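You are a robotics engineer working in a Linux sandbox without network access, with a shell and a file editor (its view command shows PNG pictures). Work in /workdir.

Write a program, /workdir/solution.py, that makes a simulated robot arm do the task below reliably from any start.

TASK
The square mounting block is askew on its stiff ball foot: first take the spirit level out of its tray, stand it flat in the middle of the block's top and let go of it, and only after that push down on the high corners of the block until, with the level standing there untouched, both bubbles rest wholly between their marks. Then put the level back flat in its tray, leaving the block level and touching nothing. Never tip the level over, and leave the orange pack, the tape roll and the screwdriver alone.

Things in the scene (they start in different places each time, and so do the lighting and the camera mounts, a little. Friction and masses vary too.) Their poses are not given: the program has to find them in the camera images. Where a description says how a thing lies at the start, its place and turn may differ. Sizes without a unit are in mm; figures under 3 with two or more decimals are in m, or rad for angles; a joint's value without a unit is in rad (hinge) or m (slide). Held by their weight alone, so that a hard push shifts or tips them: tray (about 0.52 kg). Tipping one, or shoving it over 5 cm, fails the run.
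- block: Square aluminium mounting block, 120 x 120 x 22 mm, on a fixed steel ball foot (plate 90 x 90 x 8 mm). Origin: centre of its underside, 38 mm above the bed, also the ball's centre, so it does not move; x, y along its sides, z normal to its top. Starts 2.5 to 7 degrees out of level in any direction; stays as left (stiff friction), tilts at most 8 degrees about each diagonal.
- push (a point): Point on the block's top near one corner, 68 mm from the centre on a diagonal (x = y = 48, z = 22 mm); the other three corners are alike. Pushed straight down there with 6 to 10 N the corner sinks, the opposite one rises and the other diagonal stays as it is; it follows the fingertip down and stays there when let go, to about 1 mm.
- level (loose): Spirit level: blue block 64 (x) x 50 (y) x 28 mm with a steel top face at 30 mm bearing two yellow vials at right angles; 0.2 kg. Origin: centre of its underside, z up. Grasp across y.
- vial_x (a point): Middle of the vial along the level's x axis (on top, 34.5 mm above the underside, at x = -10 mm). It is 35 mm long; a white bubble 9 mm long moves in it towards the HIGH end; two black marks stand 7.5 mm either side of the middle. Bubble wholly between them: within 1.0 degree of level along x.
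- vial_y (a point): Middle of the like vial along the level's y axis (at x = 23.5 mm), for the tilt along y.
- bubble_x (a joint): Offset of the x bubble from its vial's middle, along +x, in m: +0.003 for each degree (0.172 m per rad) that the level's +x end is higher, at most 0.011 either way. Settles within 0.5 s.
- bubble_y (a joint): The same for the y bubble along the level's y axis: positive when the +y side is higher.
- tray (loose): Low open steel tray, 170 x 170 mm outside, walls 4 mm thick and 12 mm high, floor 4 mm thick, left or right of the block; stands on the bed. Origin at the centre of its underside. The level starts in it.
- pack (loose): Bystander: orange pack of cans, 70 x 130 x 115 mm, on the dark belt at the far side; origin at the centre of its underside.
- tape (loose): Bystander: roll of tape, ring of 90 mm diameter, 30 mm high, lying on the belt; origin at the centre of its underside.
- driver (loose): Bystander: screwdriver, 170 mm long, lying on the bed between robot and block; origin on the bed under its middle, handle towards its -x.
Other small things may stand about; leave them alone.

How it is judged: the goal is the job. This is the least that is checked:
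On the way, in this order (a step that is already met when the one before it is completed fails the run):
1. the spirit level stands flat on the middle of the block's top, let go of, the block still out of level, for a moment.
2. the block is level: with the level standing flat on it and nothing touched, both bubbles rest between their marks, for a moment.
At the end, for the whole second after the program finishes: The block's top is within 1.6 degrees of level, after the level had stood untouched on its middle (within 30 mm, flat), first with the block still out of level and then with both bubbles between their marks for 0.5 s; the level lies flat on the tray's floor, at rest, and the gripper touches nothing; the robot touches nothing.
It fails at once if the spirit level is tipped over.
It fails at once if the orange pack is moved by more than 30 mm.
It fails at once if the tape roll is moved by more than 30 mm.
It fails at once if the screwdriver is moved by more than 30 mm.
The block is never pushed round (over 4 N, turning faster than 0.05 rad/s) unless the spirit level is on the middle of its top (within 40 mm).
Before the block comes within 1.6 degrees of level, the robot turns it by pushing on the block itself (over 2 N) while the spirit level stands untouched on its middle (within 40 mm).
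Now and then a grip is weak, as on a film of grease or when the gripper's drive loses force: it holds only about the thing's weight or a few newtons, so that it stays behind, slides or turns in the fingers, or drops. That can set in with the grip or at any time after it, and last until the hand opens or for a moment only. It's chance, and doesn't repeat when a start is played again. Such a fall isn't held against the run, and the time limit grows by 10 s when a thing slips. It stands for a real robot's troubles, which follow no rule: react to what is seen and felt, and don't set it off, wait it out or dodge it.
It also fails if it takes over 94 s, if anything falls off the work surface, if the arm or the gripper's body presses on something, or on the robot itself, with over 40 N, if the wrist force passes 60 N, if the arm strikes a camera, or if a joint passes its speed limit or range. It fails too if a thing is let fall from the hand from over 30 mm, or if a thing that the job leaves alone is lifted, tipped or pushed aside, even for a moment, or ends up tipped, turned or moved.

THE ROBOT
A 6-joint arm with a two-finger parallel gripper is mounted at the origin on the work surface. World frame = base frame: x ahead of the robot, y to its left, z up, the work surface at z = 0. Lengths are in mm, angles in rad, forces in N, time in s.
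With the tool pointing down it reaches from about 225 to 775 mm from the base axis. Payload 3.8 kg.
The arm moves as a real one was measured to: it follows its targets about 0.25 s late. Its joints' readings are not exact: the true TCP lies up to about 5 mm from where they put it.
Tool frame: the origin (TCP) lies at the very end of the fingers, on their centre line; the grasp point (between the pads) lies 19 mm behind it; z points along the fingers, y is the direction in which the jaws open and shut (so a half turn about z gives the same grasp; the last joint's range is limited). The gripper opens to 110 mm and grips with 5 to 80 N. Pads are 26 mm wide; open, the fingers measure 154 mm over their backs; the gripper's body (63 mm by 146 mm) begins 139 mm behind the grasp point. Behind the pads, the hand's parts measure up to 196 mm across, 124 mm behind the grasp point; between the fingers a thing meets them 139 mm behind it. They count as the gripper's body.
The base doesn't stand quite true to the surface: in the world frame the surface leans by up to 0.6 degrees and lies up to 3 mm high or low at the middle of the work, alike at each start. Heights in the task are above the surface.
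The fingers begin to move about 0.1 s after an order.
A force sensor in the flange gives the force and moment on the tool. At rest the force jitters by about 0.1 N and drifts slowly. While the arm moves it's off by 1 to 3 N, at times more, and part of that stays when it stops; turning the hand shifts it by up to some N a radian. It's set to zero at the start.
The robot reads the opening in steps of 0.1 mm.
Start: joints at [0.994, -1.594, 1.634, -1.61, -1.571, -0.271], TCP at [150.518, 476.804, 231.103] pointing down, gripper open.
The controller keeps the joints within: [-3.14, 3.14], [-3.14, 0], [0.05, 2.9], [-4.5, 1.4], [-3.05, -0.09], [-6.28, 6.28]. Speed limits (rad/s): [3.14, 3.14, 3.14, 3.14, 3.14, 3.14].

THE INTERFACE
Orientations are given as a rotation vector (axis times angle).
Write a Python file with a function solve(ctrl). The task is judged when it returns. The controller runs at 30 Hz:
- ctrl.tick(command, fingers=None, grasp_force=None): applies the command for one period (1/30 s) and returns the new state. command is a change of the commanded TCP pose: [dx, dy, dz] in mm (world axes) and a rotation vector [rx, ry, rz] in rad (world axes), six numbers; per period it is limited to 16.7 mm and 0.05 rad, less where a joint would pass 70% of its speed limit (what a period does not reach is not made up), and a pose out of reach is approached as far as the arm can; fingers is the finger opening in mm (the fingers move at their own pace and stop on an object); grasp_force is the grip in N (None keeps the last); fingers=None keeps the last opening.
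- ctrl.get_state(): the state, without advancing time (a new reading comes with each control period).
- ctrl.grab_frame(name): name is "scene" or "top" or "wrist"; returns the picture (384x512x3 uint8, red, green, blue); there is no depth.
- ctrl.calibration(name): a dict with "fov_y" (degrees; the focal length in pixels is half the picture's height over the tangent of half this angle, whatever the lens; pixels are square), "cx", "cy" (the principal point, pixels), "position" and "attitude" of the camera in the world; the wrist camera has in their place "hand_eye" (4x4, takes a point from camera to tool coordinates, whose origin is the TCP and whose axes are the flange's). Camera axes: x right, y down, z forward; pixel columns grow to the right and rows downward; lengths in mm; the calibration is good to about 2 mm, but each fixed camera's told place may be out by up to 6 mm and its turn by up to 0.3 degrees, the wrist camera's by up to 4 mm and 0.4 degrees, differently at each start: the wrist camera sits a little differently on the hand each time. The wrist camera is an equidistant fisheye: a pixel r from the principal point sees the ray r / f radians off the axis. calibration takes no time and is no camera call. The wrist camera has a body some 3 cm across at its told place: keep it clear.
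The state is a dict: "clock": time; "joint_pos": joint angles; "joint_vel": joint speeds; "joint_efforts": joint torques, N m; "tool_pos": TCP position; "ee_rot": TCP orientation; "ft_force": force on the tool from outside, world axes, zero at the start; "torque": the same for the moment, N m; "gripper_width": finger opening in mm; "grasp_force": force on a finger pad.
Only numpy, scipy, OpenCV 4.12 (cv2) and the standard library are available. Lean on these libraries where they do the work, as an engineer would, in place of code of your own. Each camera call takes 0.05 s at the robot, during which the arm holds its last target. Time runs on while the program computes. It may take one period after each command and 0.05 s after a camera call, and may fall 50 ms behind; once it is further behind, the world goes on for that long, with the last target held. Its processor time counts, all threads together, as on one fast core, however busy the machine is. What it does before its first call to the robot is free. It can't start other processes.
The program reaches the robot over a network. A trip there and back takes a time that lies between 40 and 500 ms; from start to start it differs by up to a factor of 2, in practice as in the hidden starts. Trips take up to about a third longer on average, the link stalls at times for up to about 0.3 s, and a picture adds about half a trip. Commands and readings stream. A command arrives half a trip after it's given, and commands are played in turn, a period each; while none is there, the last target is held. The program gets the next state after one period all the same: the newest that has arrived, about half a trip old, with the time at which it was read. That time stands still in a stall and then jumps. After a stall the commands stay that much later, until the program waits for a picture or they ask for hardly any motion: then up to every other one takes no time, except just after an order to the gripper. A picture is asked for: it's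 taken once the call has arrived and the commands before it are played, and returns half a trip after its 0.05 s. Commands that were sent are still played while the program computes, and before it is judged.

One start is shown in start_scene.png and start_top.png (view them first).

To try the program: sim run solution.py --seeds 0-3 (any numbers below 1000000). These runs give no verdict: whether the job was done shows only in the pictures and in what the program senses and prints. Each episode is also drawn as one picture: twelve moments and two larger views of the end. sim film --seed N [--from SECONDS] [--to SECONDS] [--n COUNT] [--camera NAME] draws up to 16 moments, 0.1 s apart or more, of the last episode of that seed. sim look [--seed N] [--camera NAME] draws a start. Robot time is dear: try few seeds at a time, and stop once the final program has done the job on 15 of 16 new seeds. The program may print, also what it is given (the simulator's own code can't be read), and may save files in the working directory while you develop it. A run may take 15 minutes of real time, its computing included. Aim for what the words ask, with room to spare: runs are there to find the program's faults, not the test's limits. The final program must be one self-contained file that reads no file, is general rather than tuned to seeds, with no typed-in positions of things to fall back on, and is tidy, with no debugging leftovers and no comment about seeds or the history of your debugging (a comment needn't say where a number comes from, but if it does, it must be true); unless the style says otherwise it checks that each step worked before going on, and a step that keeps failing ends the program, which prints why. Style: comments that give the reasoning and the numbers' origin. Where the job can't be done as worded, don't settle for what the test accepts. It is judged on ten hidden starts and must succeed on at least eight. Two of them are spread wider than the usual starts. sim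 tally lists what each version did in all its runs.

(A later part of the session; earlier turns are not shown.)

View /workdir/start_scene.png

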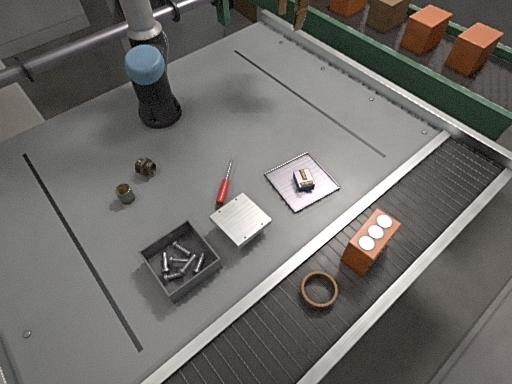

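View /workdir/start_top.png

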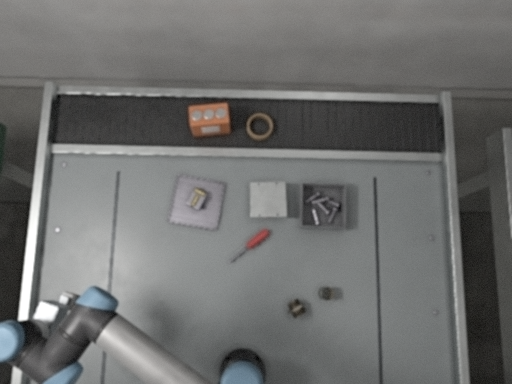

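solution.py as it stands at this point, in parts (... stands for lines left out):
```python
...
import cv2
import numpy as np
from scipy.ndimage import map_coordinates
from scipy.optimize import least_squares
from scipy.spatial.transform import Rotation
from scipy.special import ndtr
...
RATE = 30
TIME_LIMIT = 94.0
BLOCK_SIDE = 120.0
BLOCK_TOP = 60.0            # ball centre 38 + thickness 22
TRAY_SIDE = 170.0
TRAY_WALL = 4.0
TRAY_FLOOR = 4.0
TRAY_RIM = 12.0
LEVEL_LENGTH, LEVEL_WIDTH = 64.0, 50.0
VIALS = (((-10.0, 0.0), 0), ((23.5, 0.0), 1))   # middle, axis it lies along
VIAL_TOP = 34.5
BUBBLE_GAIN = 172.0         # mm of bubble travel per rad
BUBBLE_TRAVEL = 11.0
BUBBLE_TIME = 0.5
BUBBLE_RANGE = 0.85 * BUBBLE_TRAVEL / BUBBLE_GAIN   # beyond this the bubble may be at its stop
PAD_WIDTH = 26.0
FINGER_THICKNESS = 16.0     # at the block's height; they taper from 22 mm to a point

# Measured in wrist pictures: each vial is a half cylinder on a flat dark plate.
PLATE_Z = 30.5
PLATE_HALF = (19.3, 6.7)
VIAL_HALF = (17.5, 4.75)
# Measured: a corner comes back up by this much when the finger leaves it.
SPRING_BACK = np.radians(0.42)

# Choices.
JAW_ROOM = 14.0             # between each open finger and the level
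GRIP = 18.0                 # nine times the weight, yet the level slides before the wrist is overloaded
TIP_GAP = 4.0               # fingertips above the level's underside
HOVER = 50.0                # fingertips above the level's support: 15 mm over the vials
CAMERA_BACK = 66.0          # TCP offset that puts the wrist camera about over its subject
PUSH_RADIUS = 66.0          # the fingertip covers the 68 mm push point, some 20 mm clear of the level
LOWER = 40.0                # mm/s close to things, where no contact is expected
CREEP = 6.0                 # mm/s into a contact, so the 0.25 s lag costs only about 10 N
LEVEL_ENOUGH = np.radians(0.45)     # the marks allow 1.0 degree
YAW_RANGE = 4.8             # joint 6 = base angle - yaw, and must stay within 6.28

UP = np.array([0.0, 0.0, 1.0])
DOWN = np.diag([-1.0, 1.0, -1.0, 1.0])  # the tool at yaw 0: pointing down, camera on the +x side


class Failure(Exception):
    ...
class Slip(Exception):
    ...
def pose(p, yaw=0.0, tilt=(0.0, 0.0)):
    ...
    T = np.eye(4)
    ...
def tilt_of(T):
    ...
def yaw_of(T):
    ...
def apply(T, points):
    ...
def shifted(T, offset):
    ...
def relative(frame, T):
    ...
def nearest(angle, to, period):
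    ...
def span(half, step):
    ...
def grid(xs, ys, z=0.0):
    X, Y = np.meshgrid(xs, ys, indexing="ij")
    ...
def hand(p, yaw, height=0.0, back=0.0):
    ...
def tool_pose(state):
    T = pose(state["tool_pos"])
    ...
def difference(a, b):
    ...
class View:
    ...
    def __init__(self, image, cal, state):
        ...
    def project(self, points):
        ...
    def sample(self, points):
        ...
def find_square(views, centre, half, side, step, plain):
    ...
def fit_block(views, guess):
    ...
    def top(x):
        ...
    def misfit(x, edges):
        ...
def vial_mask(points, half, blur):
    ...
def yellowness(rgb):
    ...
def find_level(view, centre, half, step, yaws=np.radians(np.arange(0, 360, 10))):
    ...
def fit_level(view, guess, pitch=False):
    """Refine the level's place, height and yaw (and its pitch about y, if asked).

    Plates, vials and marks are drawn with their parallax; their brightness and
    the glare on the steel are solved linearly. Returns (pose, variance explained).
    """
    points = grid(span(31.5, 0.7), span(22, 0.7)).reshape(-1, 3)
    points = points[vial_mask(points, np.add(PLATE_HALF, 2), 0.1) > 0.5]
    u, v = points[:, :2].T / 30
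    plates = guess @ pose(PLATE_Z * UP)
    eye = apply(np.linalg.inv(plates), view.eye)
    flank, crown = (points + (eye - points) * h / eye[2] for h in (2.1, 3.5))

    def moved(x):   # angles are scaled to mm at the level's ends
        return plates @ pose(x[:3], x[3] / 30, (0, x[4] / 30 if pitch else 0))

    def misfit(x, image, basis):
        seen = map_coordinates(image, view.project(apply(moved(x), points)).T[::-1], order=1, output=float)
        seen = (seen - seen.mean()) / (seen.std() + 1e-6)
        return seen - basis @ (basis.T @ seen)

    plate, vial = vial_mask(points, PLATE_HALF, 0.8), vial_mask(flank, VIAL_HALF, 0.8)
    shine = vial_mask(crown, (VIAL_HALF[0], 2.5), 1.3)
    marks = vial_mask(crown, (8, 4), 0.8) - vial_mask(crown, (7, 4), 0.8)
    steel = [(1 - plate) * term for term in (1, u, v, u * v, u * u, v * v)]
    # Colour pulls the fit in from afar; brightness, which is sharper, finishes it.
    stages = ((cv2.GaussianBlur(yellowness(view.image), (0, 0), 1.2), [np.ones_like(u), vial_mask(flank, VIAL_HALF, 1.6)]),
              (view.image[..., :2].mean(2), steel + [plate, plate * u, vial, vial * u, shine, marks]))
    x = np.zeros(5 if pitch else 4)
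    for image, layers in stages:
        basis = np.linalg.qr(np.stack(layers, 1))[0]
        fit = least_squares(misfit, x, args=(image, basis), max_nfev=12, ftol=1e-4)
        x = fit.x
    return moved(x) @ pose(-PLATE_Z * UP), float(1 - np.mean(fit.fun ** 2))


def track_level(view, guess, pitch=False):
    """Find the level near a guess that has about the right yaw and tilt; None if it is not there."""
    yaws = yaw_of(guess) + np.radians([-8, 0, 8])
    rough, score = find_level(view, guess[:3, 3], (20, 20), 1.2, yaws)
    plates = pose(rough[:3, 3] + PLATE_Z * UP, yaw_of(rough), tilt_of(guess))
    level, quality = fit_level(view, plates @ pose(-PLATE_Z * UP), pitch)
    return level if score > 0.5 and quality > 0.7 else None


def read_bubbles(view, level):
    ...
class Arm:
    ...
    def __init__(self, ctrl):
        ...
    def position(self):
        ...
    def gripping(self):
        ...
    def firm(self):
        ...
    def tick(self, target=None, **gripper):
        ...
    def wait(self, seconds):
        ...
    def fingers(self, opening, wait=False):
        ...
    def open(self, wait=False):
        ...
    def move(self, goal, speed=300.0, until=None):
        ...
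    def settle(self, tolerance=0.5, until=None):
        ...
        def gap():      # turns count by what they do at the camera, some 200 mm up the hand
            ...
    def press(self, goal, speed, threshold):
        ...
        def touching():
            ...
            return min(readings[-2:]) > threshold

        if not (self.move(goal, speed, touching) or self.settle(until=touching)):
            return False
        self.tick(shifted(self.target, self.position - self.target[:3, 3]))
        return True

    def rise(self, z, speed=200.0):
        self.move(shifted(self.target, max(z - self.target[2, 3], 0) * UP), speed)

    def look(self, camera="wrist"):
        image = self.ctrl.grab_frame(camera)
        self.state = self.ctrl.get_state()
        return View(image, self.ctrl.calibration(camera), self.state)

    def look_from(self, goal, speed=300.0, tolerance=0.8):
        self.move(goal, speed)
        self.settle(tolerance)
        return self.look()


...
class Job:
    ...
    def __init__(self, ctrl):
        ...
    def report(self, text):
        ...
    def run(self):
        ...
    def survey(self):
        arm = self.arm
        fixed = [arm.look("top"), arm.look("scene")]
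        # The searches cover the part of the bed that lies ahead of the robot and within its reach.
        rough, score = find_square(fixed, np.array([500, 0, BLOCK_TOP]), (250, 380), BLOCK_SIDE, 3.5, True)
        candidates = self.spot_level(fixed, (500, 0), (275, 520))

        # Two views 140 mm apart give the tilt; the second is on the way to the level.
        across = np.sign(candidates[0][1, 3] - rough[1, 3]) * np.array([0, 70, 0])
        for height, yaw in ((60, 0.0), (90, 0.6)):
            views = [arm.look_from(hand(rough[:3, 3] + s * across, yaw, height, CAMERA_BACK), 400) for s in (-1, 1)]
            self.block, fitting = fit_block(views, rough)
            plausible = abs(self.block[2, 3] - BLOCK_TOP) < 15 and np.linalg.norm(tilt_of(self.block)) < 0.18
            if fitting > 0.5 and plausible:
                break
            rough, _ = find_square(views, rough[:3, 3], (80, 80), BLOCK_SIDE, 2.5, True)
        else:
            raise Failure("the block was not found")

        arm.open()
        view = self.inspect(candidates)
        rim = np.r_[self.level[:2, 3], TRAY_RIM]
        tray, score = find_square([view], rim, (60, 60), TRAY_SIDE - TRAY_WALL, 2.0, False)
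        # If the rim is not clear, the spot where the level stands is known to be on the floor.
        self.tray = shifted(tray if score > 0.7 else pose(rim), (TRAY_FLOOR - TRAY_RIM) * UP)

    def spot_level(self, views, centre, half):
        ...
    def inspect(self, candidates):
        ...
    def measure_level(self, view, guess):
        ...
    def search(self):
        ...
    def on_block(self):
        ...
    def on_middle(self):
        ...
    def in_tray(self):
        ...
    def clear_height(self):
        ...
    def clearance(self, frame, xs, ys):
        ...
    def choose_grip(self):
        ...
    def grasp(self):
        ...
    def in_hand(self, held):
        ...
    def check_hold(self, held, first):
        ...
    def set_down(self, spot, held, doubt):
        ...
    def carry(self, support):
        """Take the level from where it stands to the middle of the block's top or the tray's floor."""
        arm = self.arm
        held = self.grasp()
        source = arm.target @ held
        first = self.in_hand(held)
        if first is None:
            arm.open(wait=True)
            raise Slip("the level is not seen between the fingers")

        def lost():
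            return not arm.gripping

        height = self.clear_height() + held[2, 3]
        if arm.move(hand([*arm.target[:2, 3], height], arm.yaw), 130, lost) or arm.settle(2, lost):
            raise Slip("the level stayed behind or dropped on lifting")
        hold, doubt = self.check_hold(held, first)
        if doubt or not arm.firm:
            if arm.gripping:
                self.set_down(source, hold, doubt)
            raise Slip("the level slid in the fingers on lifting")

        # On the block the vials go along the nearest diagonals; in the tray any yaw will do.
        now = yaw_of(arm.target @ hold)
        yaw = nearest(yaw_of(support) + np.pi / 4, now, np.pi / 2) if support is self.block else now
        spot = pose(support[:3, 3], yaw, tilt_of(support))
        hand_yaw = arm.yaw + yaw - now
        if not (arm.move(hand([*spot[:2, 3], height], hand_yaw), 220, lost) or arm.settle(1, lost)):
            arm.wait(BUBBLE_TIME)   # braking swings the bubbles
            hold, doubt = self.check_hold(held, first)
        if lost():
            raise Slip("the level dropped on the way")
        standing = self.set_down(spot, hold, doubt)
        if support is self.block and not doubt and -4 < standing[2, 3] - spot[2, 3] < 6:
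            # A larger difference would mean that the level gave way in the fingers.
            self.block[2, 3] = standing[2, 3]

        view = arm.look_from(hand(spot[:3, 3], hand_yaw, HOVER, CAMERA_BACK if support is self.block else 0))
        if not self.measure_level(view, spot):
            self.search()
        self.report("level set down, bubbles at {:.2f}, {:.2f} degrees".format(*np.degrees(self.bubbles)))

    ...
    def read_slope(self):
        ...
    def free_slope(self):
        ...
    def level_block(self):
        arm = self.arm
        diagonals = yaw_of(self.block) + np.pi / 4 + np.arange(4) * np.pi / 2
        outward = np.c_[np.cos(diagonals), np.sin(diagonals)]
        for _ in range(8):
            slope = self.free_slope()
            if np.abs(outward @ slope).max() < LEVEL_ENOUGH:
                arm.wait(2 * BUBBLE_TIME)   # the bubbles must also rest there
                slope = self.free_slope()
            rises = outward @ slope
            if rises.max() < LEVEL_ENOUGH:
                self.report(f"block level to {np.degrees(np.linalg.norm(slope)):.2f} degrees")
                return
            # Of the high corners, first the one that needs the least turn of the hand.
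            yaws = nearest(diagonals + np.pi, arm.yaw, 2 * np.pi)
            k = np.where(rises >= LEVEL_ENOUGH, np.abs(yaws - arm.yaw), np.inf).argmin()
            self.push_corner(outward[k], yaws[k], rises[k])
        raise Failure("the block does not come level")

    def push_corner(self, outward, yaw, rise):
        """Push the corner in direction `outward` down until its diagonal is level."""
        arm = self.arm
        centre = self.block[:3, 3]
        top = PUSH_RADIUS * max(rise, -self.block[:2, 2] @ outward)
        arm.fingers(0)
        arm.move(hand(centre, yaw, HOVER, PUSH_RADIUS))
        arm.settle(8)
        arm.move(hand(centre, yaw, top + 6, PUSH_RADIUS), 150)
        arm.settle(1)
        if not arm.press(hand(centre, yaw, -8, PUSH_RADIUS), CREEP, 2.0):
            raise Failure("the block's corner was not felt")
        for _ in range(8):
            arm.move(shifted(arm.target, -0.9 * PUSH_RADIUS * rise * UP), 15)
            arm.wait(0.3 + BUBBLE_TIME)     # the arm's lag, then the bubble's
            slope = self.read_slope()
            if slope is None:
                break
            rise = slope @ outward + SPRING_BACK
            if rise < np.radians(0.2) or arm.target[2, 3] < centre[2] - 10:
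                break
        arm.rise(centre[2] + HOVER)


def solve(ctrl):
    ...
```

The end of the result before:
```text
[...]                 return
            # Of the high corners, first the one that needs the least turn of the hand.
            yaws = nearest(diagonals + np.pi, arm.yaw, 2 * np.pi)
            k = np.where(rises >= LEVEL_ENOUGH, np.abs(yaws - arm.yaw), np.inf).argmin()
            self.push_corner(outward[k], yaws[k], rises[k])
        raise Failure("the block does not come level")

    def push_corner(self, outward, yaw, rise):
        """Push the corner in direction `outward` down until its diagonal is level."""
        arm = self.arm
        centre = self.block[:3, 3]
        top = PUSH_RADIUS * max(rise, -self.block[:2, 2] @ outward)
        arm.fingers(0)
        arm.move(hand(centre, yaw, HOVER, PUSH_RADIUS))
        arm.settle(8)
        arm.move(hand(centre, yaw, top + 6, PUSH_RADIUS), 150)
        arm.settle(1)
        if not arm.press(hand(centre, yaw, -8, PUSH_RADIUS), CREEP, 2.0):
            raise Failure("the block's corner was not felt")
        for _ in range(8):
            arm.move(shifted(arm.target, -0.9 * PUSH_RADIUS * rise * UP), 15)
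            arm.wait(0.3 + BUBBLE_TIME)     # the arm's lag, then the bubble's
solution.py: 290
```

```bash
cd /workdir; python3 - <<'E'
s=open('solution.py').read()
def rep(a,b):
    global s
    assert s.count(a)==1,a
    s=s.replace(a,b)
rep('''BUBBLE_RANGE = 0.85 * BUBBLE_TRAVEL / BUBBLE_GAIN   # beyond this the bubble may be at its stop
PAD_WIDTH = 26.0
FINGER_THICKNESS = 16.0     # at the block's height; they taper from 22 mm to a point
''','''PAD_WIDTH = 26.0
''')
rep("# Choices.\n","# Choices and estimates.\nFINGER_THICKNESS = 16.0     # at the block's height; a finger tapers from (154 - 110) / 2 to an edge\n")
rep("YAW_RANGE = 4.8 ","BUBBLE_RANGE = 0.85 * BUBBLE_TRAVEL / BUBBLE_GAIN   # beyond this a bubble may be at its stop\nYAW_RANGE = 4.8 ")
rep("nine times the weight, yet the level slides before the wrist is overloaded","nine times the level's 2 N weight")
rep('''    stages = ((cv2.GaussianBlur(yellowness(view.image), (0, 0), 1.2), [np.ones_like(u), vial_mask(flank, VIAL_HALF, 1.6)]),
''','''    yellow = cv2.GaussianBlur(yellowness(view.image), (0, 0), 1.2)
    stages = ((yellow, [np.ones_like(u), vial_mask(flank, VIAL_HALF, 1.6)]),
''')
rep("    flank, crown = (","    # Where the sight lines to the plate pass the vial's mean height and its crown.\n    flank, crown = (")
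rep("    return level if score > 0.5","    # Clear views score over 0.8 on both counts.\n    return level if score > 0.5")
rep("def rise(self, z, speed=200.0):","def rise(self, z):")
rep("0) * UP), speed)","0) * UP), 200)")
rep("def look_from(self, goal, speed=300.0, tolerance=0.8):","def look_from(self, goal, speed=300.0):")
rep("        self.settle(tolerance)\n","        self.settle(0.8)\n")
rep("rough, score = find_square(fixed","rough, _ = find_square(fixed")
rep("        for height, yaw in ((60, 0.0), (90, 0.6)):\n","        # If the outline is unclear, or tilts over 10 degrees, try again from another side.\n        for height, yaw in ((60, 0.0), (90, 0.6)):\n")
rep("        for _ in range(8):\n            arm.move(shifted(arm.target, -0.9","        # The corner follows the fingertip at most one to one, so 90 % steps do not overshoot.\n        for _ in range(8):\n            arm.move(shifted(arm.target, -0.9")
rep('''        if support is self.block and not doubt and -4 < standing[2, 3] - spot[2, 3] < 6:
            # A larger difference would mean that the level gave way in the fingers.
''','''        # Keep the felt height of the block's top, unless the level seems to have given way in the fingers.
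        if support is self.block and not doubt and -4 < standing[2, 3] - spot[2, 3] < 6:
''')
open('solution.py','w').write(s)
E
tail -28 solution.py; sim run solution.py --seeds 100-107
```

```text
        centre = self.block[:3, 3]
        top = PUSH_RADIUS * max(rise, -self.block[:2, 2] @ outward)
        arm.fingers(0)
        arm.move(hand(centre, yaw, HOVER, PUSH_RADIUS))
        arm.settle(8)
        arm.move(hand(centre, yaw, top + 6, PUSH_RADIUS), 150)
        arm.settle(1)
        if not arm.press(hand(centre, yaw, -8, PUSH_RADIUS), CREEP, 2.0):
            raise Failure("the block's corner was not felt")
        # The corner follows the fingertip at most one to one, so 90 % steps do not overshoot.
        for _ in range(8):
            arm.move(shifted(arm.target, -0.9 * PUSH_RADIUS * rise * UP), 15)
            arm.wait(0.3 + BUBBLE_TIME)     # the arm's lag, then the bubble's
            slope = self.read_slope()
            if slope is None:
                break
            rise = slope @ outward + SPRING_BACK
            if rise < np.radians(0.2) or arm.target[2, 3] < centre[2] - 10:
                break
        arm.rise(centre[2] + HOVER)


def solve(ctrl):
    job = Job(ctrl)
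    try:
        job.run()
    except Failure as failure:
        job.report(f"stopped: {failure}")
seed 100: ran (54.63 s, 0.87 s of it while the program computed)
  peaks (forces smoothed over 0.04 s; joint_speed as a share of its limit): {'wrist_N': 11.23, 'joint_speed': 0.45}
  printed:
     22.8 s  level set down, bubbles at 0.90, 3.70 degrees
     39.3 s  block level to 0.07 degrees
     53.3 s  level set down, bubbles at 0.05, 0.02 degrees
     53.3 s  done: the block is level and the level lies in its tray
seed 101: ran (53.93 s, 0.97 s of it while the program computed)
  peaks (forces smoothed over 0.04 s; joint_speed as a share of its limit): {'wrist_N': 9.81, 'joint_speed': 0.47}
  printed:
     22.3 s  level set down, bubbles at -3.18, 3.66 degrees
     39.0 s  block level to 0.09 degrees
     52.6 s  level set down, bubbles at 0.02, -0.02 degrees
     52.6 s  done: the block is level and the level lies in its tray
seed 102: ran (45.83 s, 0.85 s of it while the program computed)
  peaks (forces smoothed over 0.04 s; joint_speed as a share of its limit): {'wrist_N': 12.13, 'joint_speed': 0.39}
  printed:
     22.9 s  level set down, bubbles at 3.73, 0.40 degrees
     31.2 s  block level to 0.35 degrees
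     44.5 s  level set down, bubbles at 0.05, 0.03 degrees
     44.5 s  done: the block is level and the level lies in its tray
seed 103: ran (54.83 s, 0.9 s of it while the program computed)
  peaks (forces smoothed over 0.04 s; joint_speed as a share of its limit): {'wrist_N': 9.23, 'joint_speed': 0.46}
  printed:
     22.9 s  level set down, bubbles at -3.51, 3.66 degrees
     40.7 s  block level to 0.05 degrees
     53.5 s  level set down, bubbles at 0.07, -0.02 degrees
     53.5 s  done: the block is level and the level lies in its tray
seed 104: ran (53.38 s, 0.88 s of it while the program computed)
  peaks (forces smoothed over 0.04 s; joint_speed as a share of its limit): {'wrist_N': 8.44, 'joint_speed': 0.47}
  printed:
     22.6 s  level set down, bubbles at -2.27, -3.46 degrees
     39.5 s  block level to 0.21 degrees
     52.1 s  level set down, bubbles at 0.05, 0.03 degrees
     52.1 s  done: the block is level and the level lies in its tray
seed 105: ran (52.63 s, 0.91 s of it while the program computed)
  peaks (forces smoothed over 0.04 s; joint_speed as a share of its limit): {'wrist_N': 16.53, 'joint_speed': 0.48}
  printed:
     22.8 s  level set down, bubbles at 3.51, 2.73 degrees
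     37.3 s  block level to 0.14 degrees
     51.3 s  level set down, bubbles at 0.08, 0.00 degrees
     51.3 s  done: the block is level and the level lies in its tray
seed 106: ran (52.76 s, 0.84 s of it while the program computed)
  peaks (forces smoothed over 0.04 s; joint_speed as a share of its limit): {'wrist_N': 11.9, 'joint_speed': 0.49}
  printed:
     22.4 s  level set down, bubbles at 3.35, -3.60 degrees
     37.8 s  block level to 0.11 degrees
     51.4 s  level set down, bubbles at 0.10, 0.07 degrees
     51.4 s  done: the block is level and the level lies in its tray
seed 107: ran (53.78 s, 0.87 s of it while the program computed)
  peaks (forces smoothed over 0.04 s; joint_speed as a share of its limit): {'wrist_N': 12.24, 'joint_speed': 0.41}
  printed:
     23.3 s  level set down, bubbles at 3.71, -3.61 degrees
     38.6 s  block level to 0.11 degrees
     52.5 s  level set down, bubbles at 0.08, 0.00 degrees
     52.5 s  done: the block is level and the level lies in its tray
seed 100 drawn, picture: /workdir/pics/film_35_100.png
seed 101 drawn, picture: /workdir/pics/film_35_101.png
seed 102 drawn, picture: /workdir/pics/film_35_102.png
seed 103 drawn, picture: /workdir/pics/film_35_103.png
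seed 104 drawn, picture: /workdir/pics/film_35_104.png
seed 105 drawn, picture: /workdir/pics/film_35_105.png
seed 106 drawn, picture: /workdir/pics/film_35_106.png
seed 107 drawn, picture: /workdir/pics/film_35_107.png
8 run
```

```bash
cd /workdir; sim run solution.py --seeds 108-115 | grep -v -e printed -e drawn; python3 -c "
import cv2,glob,mont
f=[sorted(glob.glob('pics/film_*_%d.png'%s))[-1] for s in range(100,116)]
mont.mont([cv2.imread(x)[675:] for x in f],'m1.png',3,0.55)"; sim film --seed 105 --from 16 --to 42 --n 16 --camera wrist
```

View /workdir/m1.png

```text
seed 108: ran (52.88 s, 0.86 s of it while the program computed)
  peaks (forces smoothed over 0.04 s; joint_speed as a share of its limit): {'wrist_N': 9.25, 'joint_speed': 0.48}
     22.9 s  level set down, bubbles at 3.25, 3.61 degrees
     38.9 s  block level to 0.05 degrees
     51.6 s  level set down, bubbles at 0.15, 0.02 degrees
     51.6 s  done: the block is level and the level lies in its tray
seed 109: ran (54.37 s, 0.86 s of it while the program computed)
  peaks (forces smoothed over 0.04 s; joint_speed as a share of its limit): {'wrist_N': 10.1, 'joint_speed': 0.48}
     22.9 s  level set down, bubbles at 2.95, -3.68 degrees
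     39.2 s  block level to 0.09 degrees
     53.0 s  level set down, bubbles at 0.13, 0.05 degrees
     53.0 s  done: the block is level and the level lies in its tray
seed 110: ran (69.9 s, 1.07 s of it while the program computed)
  peaks (forces smoothed over 0.04 s; joint_speed as a share of its limit): {'wrist_N': 9.03, 'joint_speed': 0.49}
     22.6 s  level set down, bubbles at 3.48, 3.26 degrees
     39.7 s  block level to 0.04 degrees
     49.4 s  slip: the level slid in the fingers on lifting
     55.8 s  block level to 0.02 degrees
     68.6 s  level set down, bubbles at 0.05, 0.08 degrees
     68.6 s  done: the block is level and the level lies in its tray
seed 111: ran (54.85 s, 0.87 s of it while the program computed)
  peaks (forces smoothed over 0.04 s; joint_speed as a share of its limit): {'wrist_N': 9.5, 'joint_speed': 0.43}
     23.5 s  level set down, bubbles at 3.60, -3.58 degrees
     39.7 s  block level to 0.08 degrees
     53.5 s  level set down, bubbles at 0.12, -0.02 degrees
     53.5 s  done: the block is level and the level lies in its tray
seed 112: ran (46.28 s, 0.9 s of it while the program computed)
  peaks (forces smoothed over 0.04 s; joint_speed as a share of its limit): {'wrist_N': 10.15, 'joint_speed': 0.42}
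     21.9 s  level set down, bubbles at 2.80, 0.07 degrees
     32.5 s  block level to 0.04 degrees
     45.0 s  level set down, bubbles at 0.03, 0.02 degrees
     45.0 s  done: the block is level and the level lies in its tray
seed 113: ran (54.68 s, 0.91 s of it while the program computed)
  peaks (forces smoothed over 0.04 s; joint_speed as a share of its limit): {'wrist_N': 9.89, 'joint_speed': 0.49}
     23.0 s  level set down, bubbles at -3.63, 3.66 degrees
     39.5 s  block level to 0.22 degrees
     53.3 s  level set down, bubbles at 0.02, 0.05 degrees
     53.3 s  done: the block is level and the level lies in its tray
seed 114: ran (52.43 s, 0.85 s of it while the program computed)
  peaks (forces smoothed over 0.04 s; joint_speed as a share of its limit): {'wrist_N': 9.2, 'joint_speed': 0.49}
     22.5 s  level set down, bubbles at 3.75, -1.28 degrees
     37.6 s  block level to 0.13 degrees
     51.1 s  level set down, bubbles at 0.10, -0.03 degrees
     51.1 s  done: the block is level and the level lies in its tray
seed 115: ran (53.4 s, 0.88 s of it while the program computed)
  peaks (forces smoothed over 0.04 s; joint_speed as a share of its limit): {'wrist_N': 9.6, 'joint_speed': 0.44}
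     22.8 s  level set down, bubbles at 2.68, 3.43 degrees
     38.3 s  block level to 0.05 degrees
     52.1 s  level set down, bubbles at 0.10, 0.00 degrees
     52.1 s  done: the block is level and the level lies in its tray
8 run
picture: /workdir/pics/part_1_105.png
```

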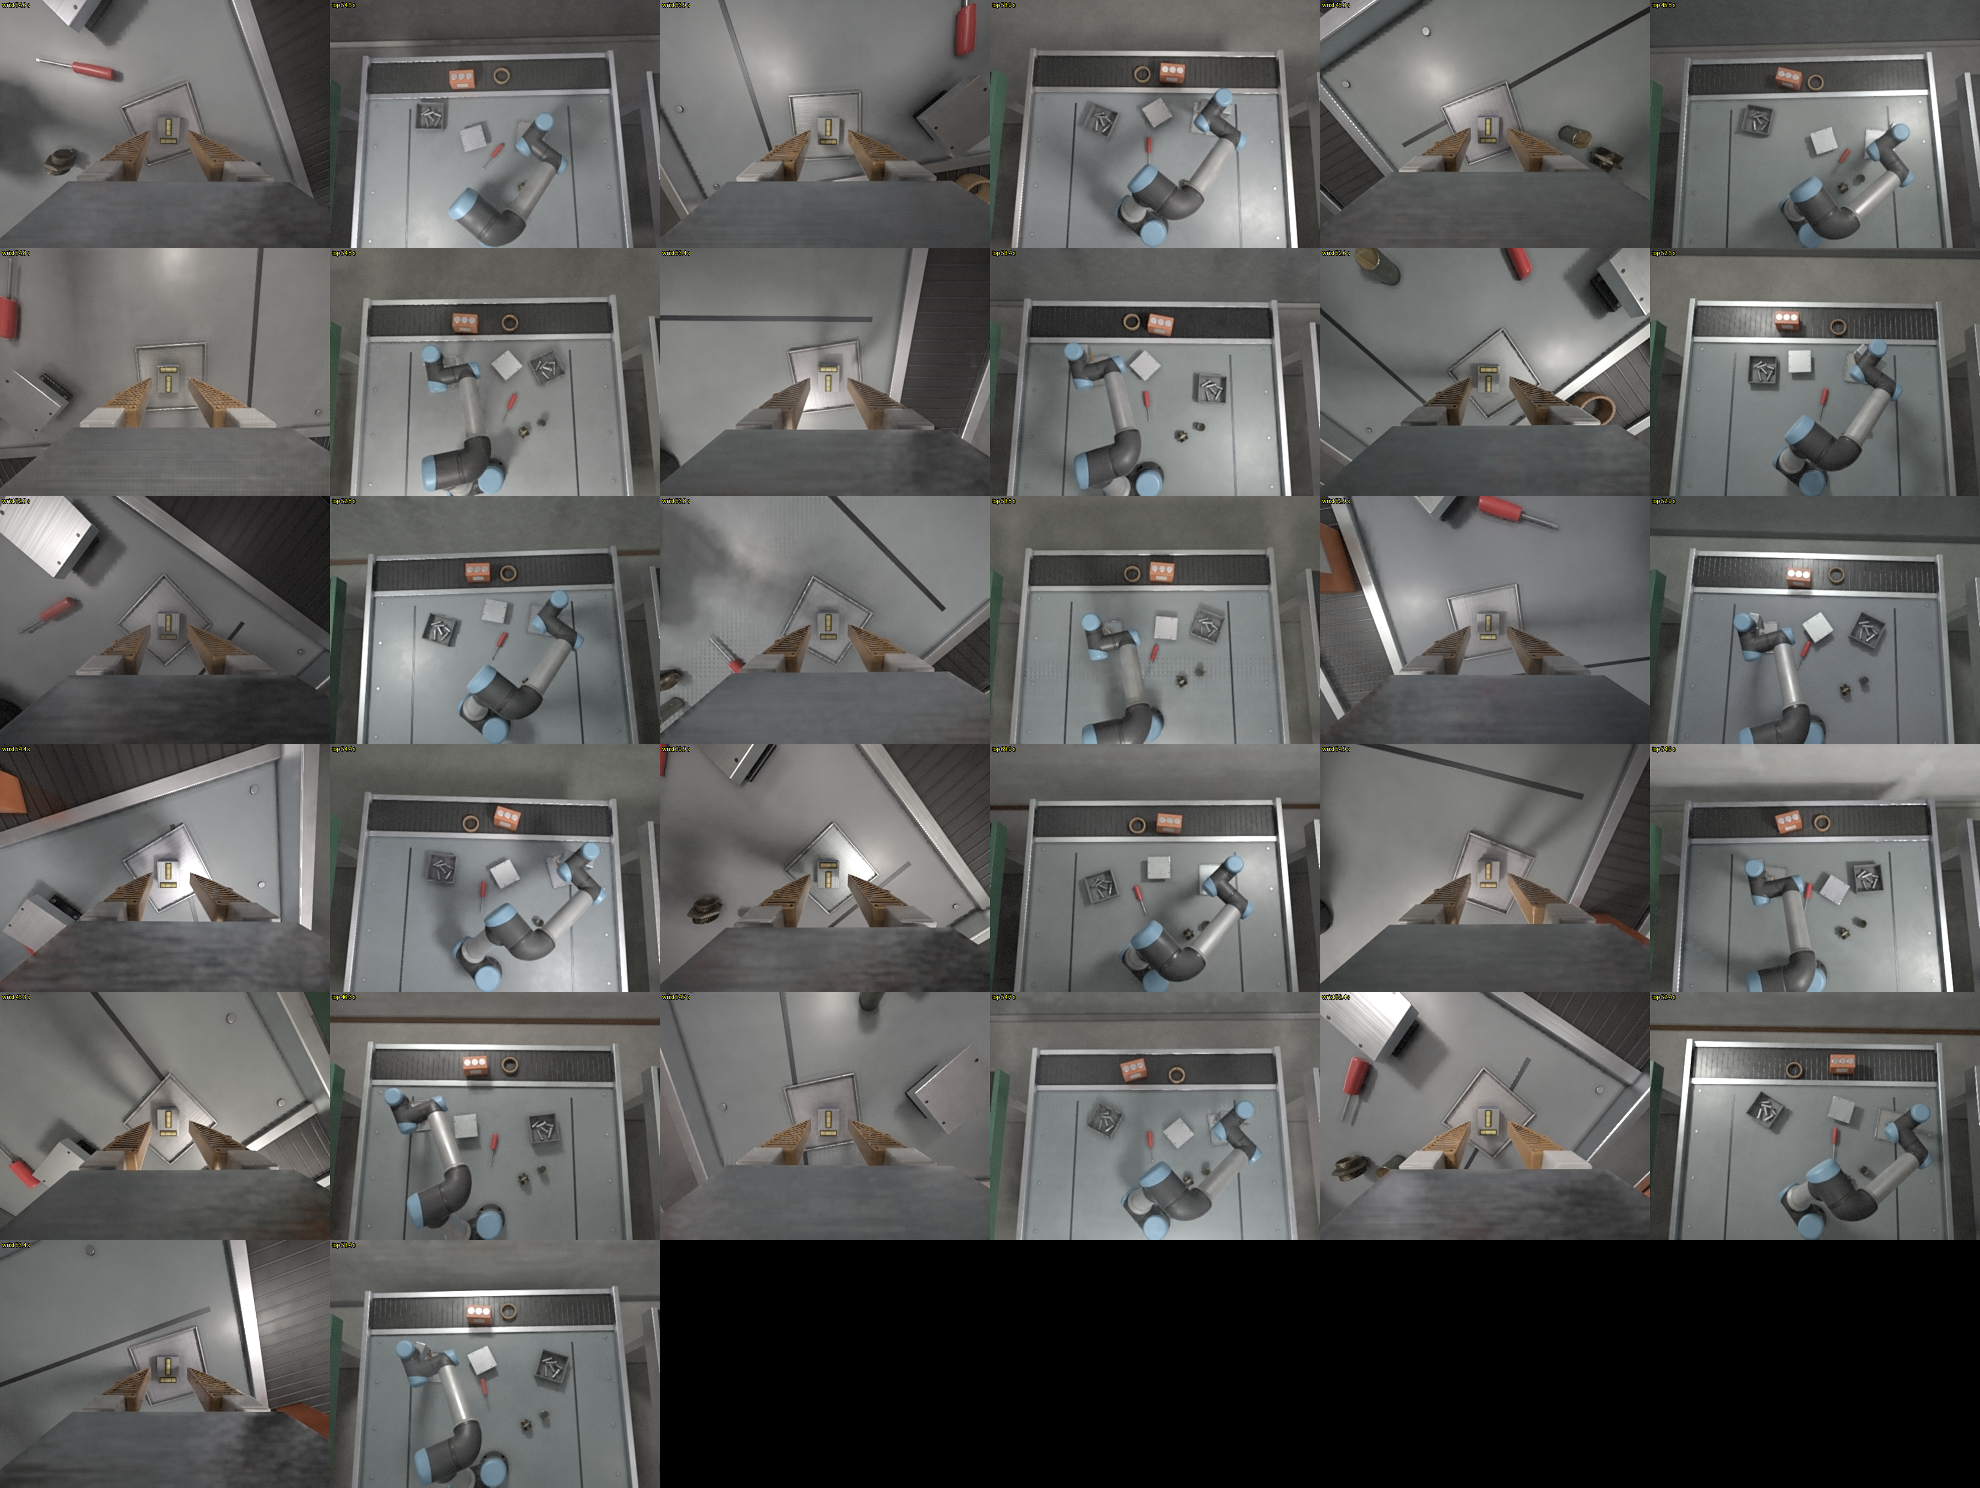

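View /workdir/pics/part_1_105.png

```bash
cd /workdir; f=$(sim film --seed 110 --from 43.5 --to 50 --n 12 --camera wrist | awk '{print $2}'); cp $f m2.png; sim tally; grep -n -i -e seed -e dbg -e 'open(' solution.py | grep -v 'arm.open\|def open'
```

View /workdir/m2.png

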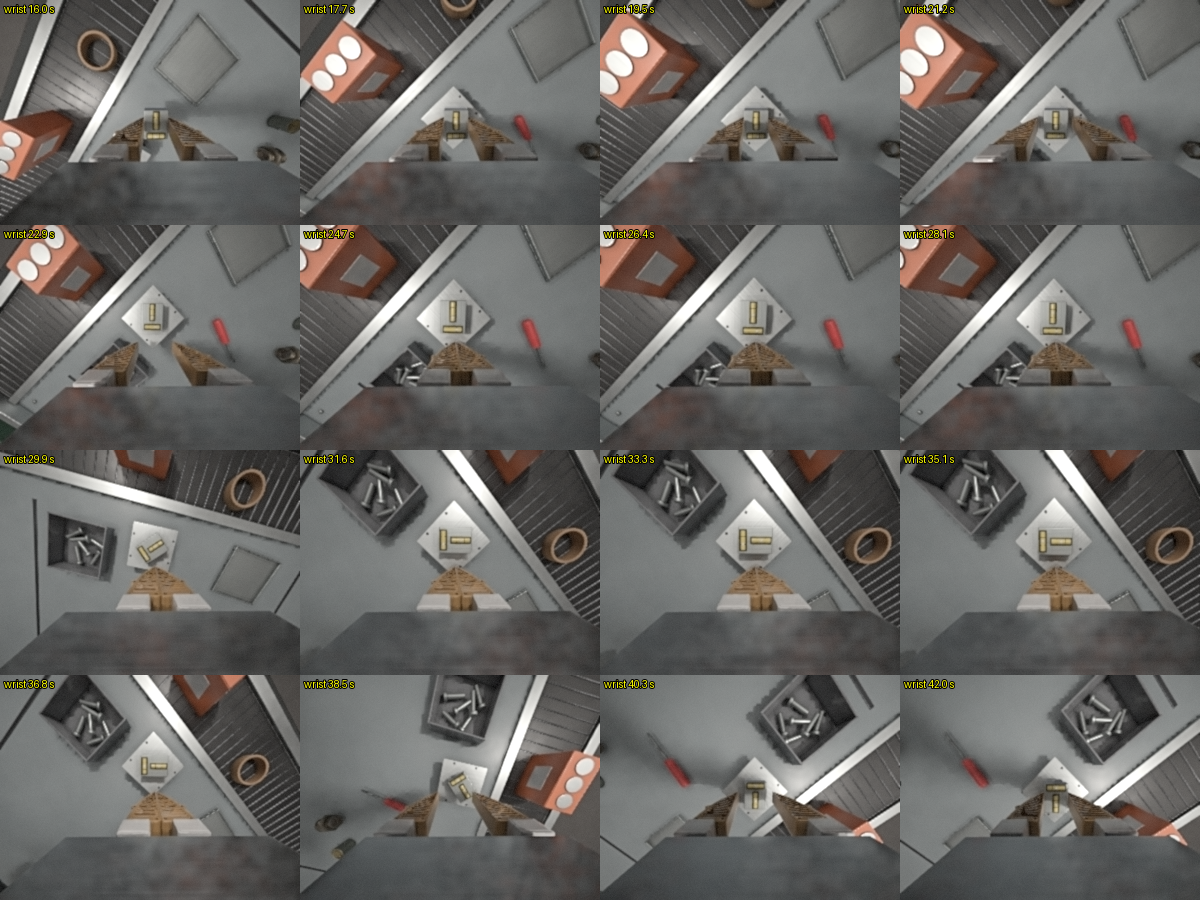

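```text
versions 1-5: 11 runs
version 6, dev.py: 6 runs, on seeds 5-10; peak wrist force 11 N, highest fall 0 mm, largest shift of a thing to be left alone 0 mm
version 7, devi.py: 1 runs, on seeds 11; peak wrist force 12 N, highest fall 0 mm, largest shift of a thing to be left alone 0 mm
version 8, devi.py: 1 runs, on seeds 12; peak wrist force 10 N, highest fall 61 mm, largest shift of a thing to be left alone 0 mm
version 9, devi.py: 1 runs, on seeds 13; peak wrist force 11 N, highest fall 12 mm, largest shift of a thing to be left alone 0 mm
version 10, devi.py: 1 runs, on seeds 14; peak wrist force 11 N, highest fall 11 mm, largest shift of a thing to be left alone 0 mm
version 11, devi.py: 1 runs, on seeds 15; peak wrist force 9 N, highest fall 33 mm, largest shift of a thing to be left alone 0 mm
version 12, devi.py: 1 runs, on seeds 16; peak wrist force 15 N, highest fall 0 mm, largest shift of a thing to be left alone 0 mm
version 13, devi.py: 1 runs, on seeds 17; peak wrist force 56 N, highest fall 50 mm, largest shift of a thing to be left alone 0 mm
version 14, devi.py: 1 runs, on seeds 18; peak wrist force 14 N, highest fall 10 mm, largest shift of a thing to be left alone 0 mm
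version 15, devi.py: 1 runs, on seeds 17; peak wrist force 10 N, highest fall 44 mm, largest shift of a thing to be left alone 0 mm
version 16, devi.py: 1 runs, on seeds 18; peak wrist force 10 N, highest fall 5 mm, largest shift of a thing to be left alone 0 mm
version 17, solution.py as it stands: 16 runs, on seeds 100-115; peak wrist force 16 N, highest fall 0 mm, largest shift of a thing to be left alone 0 mm
```

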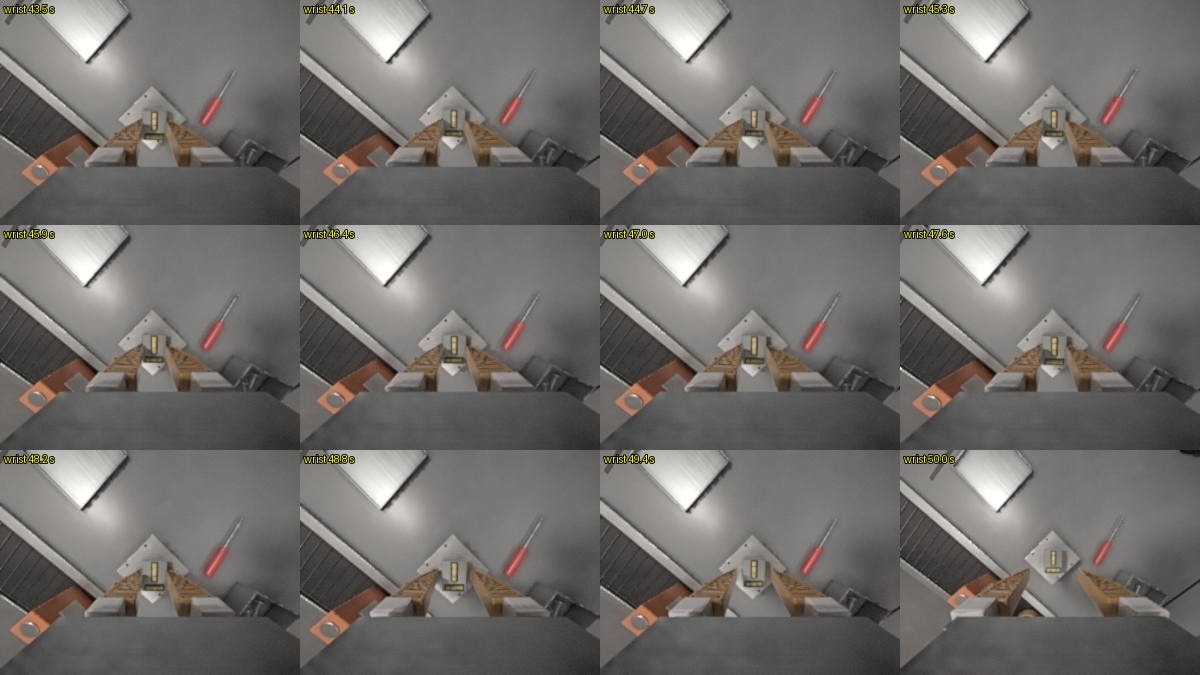

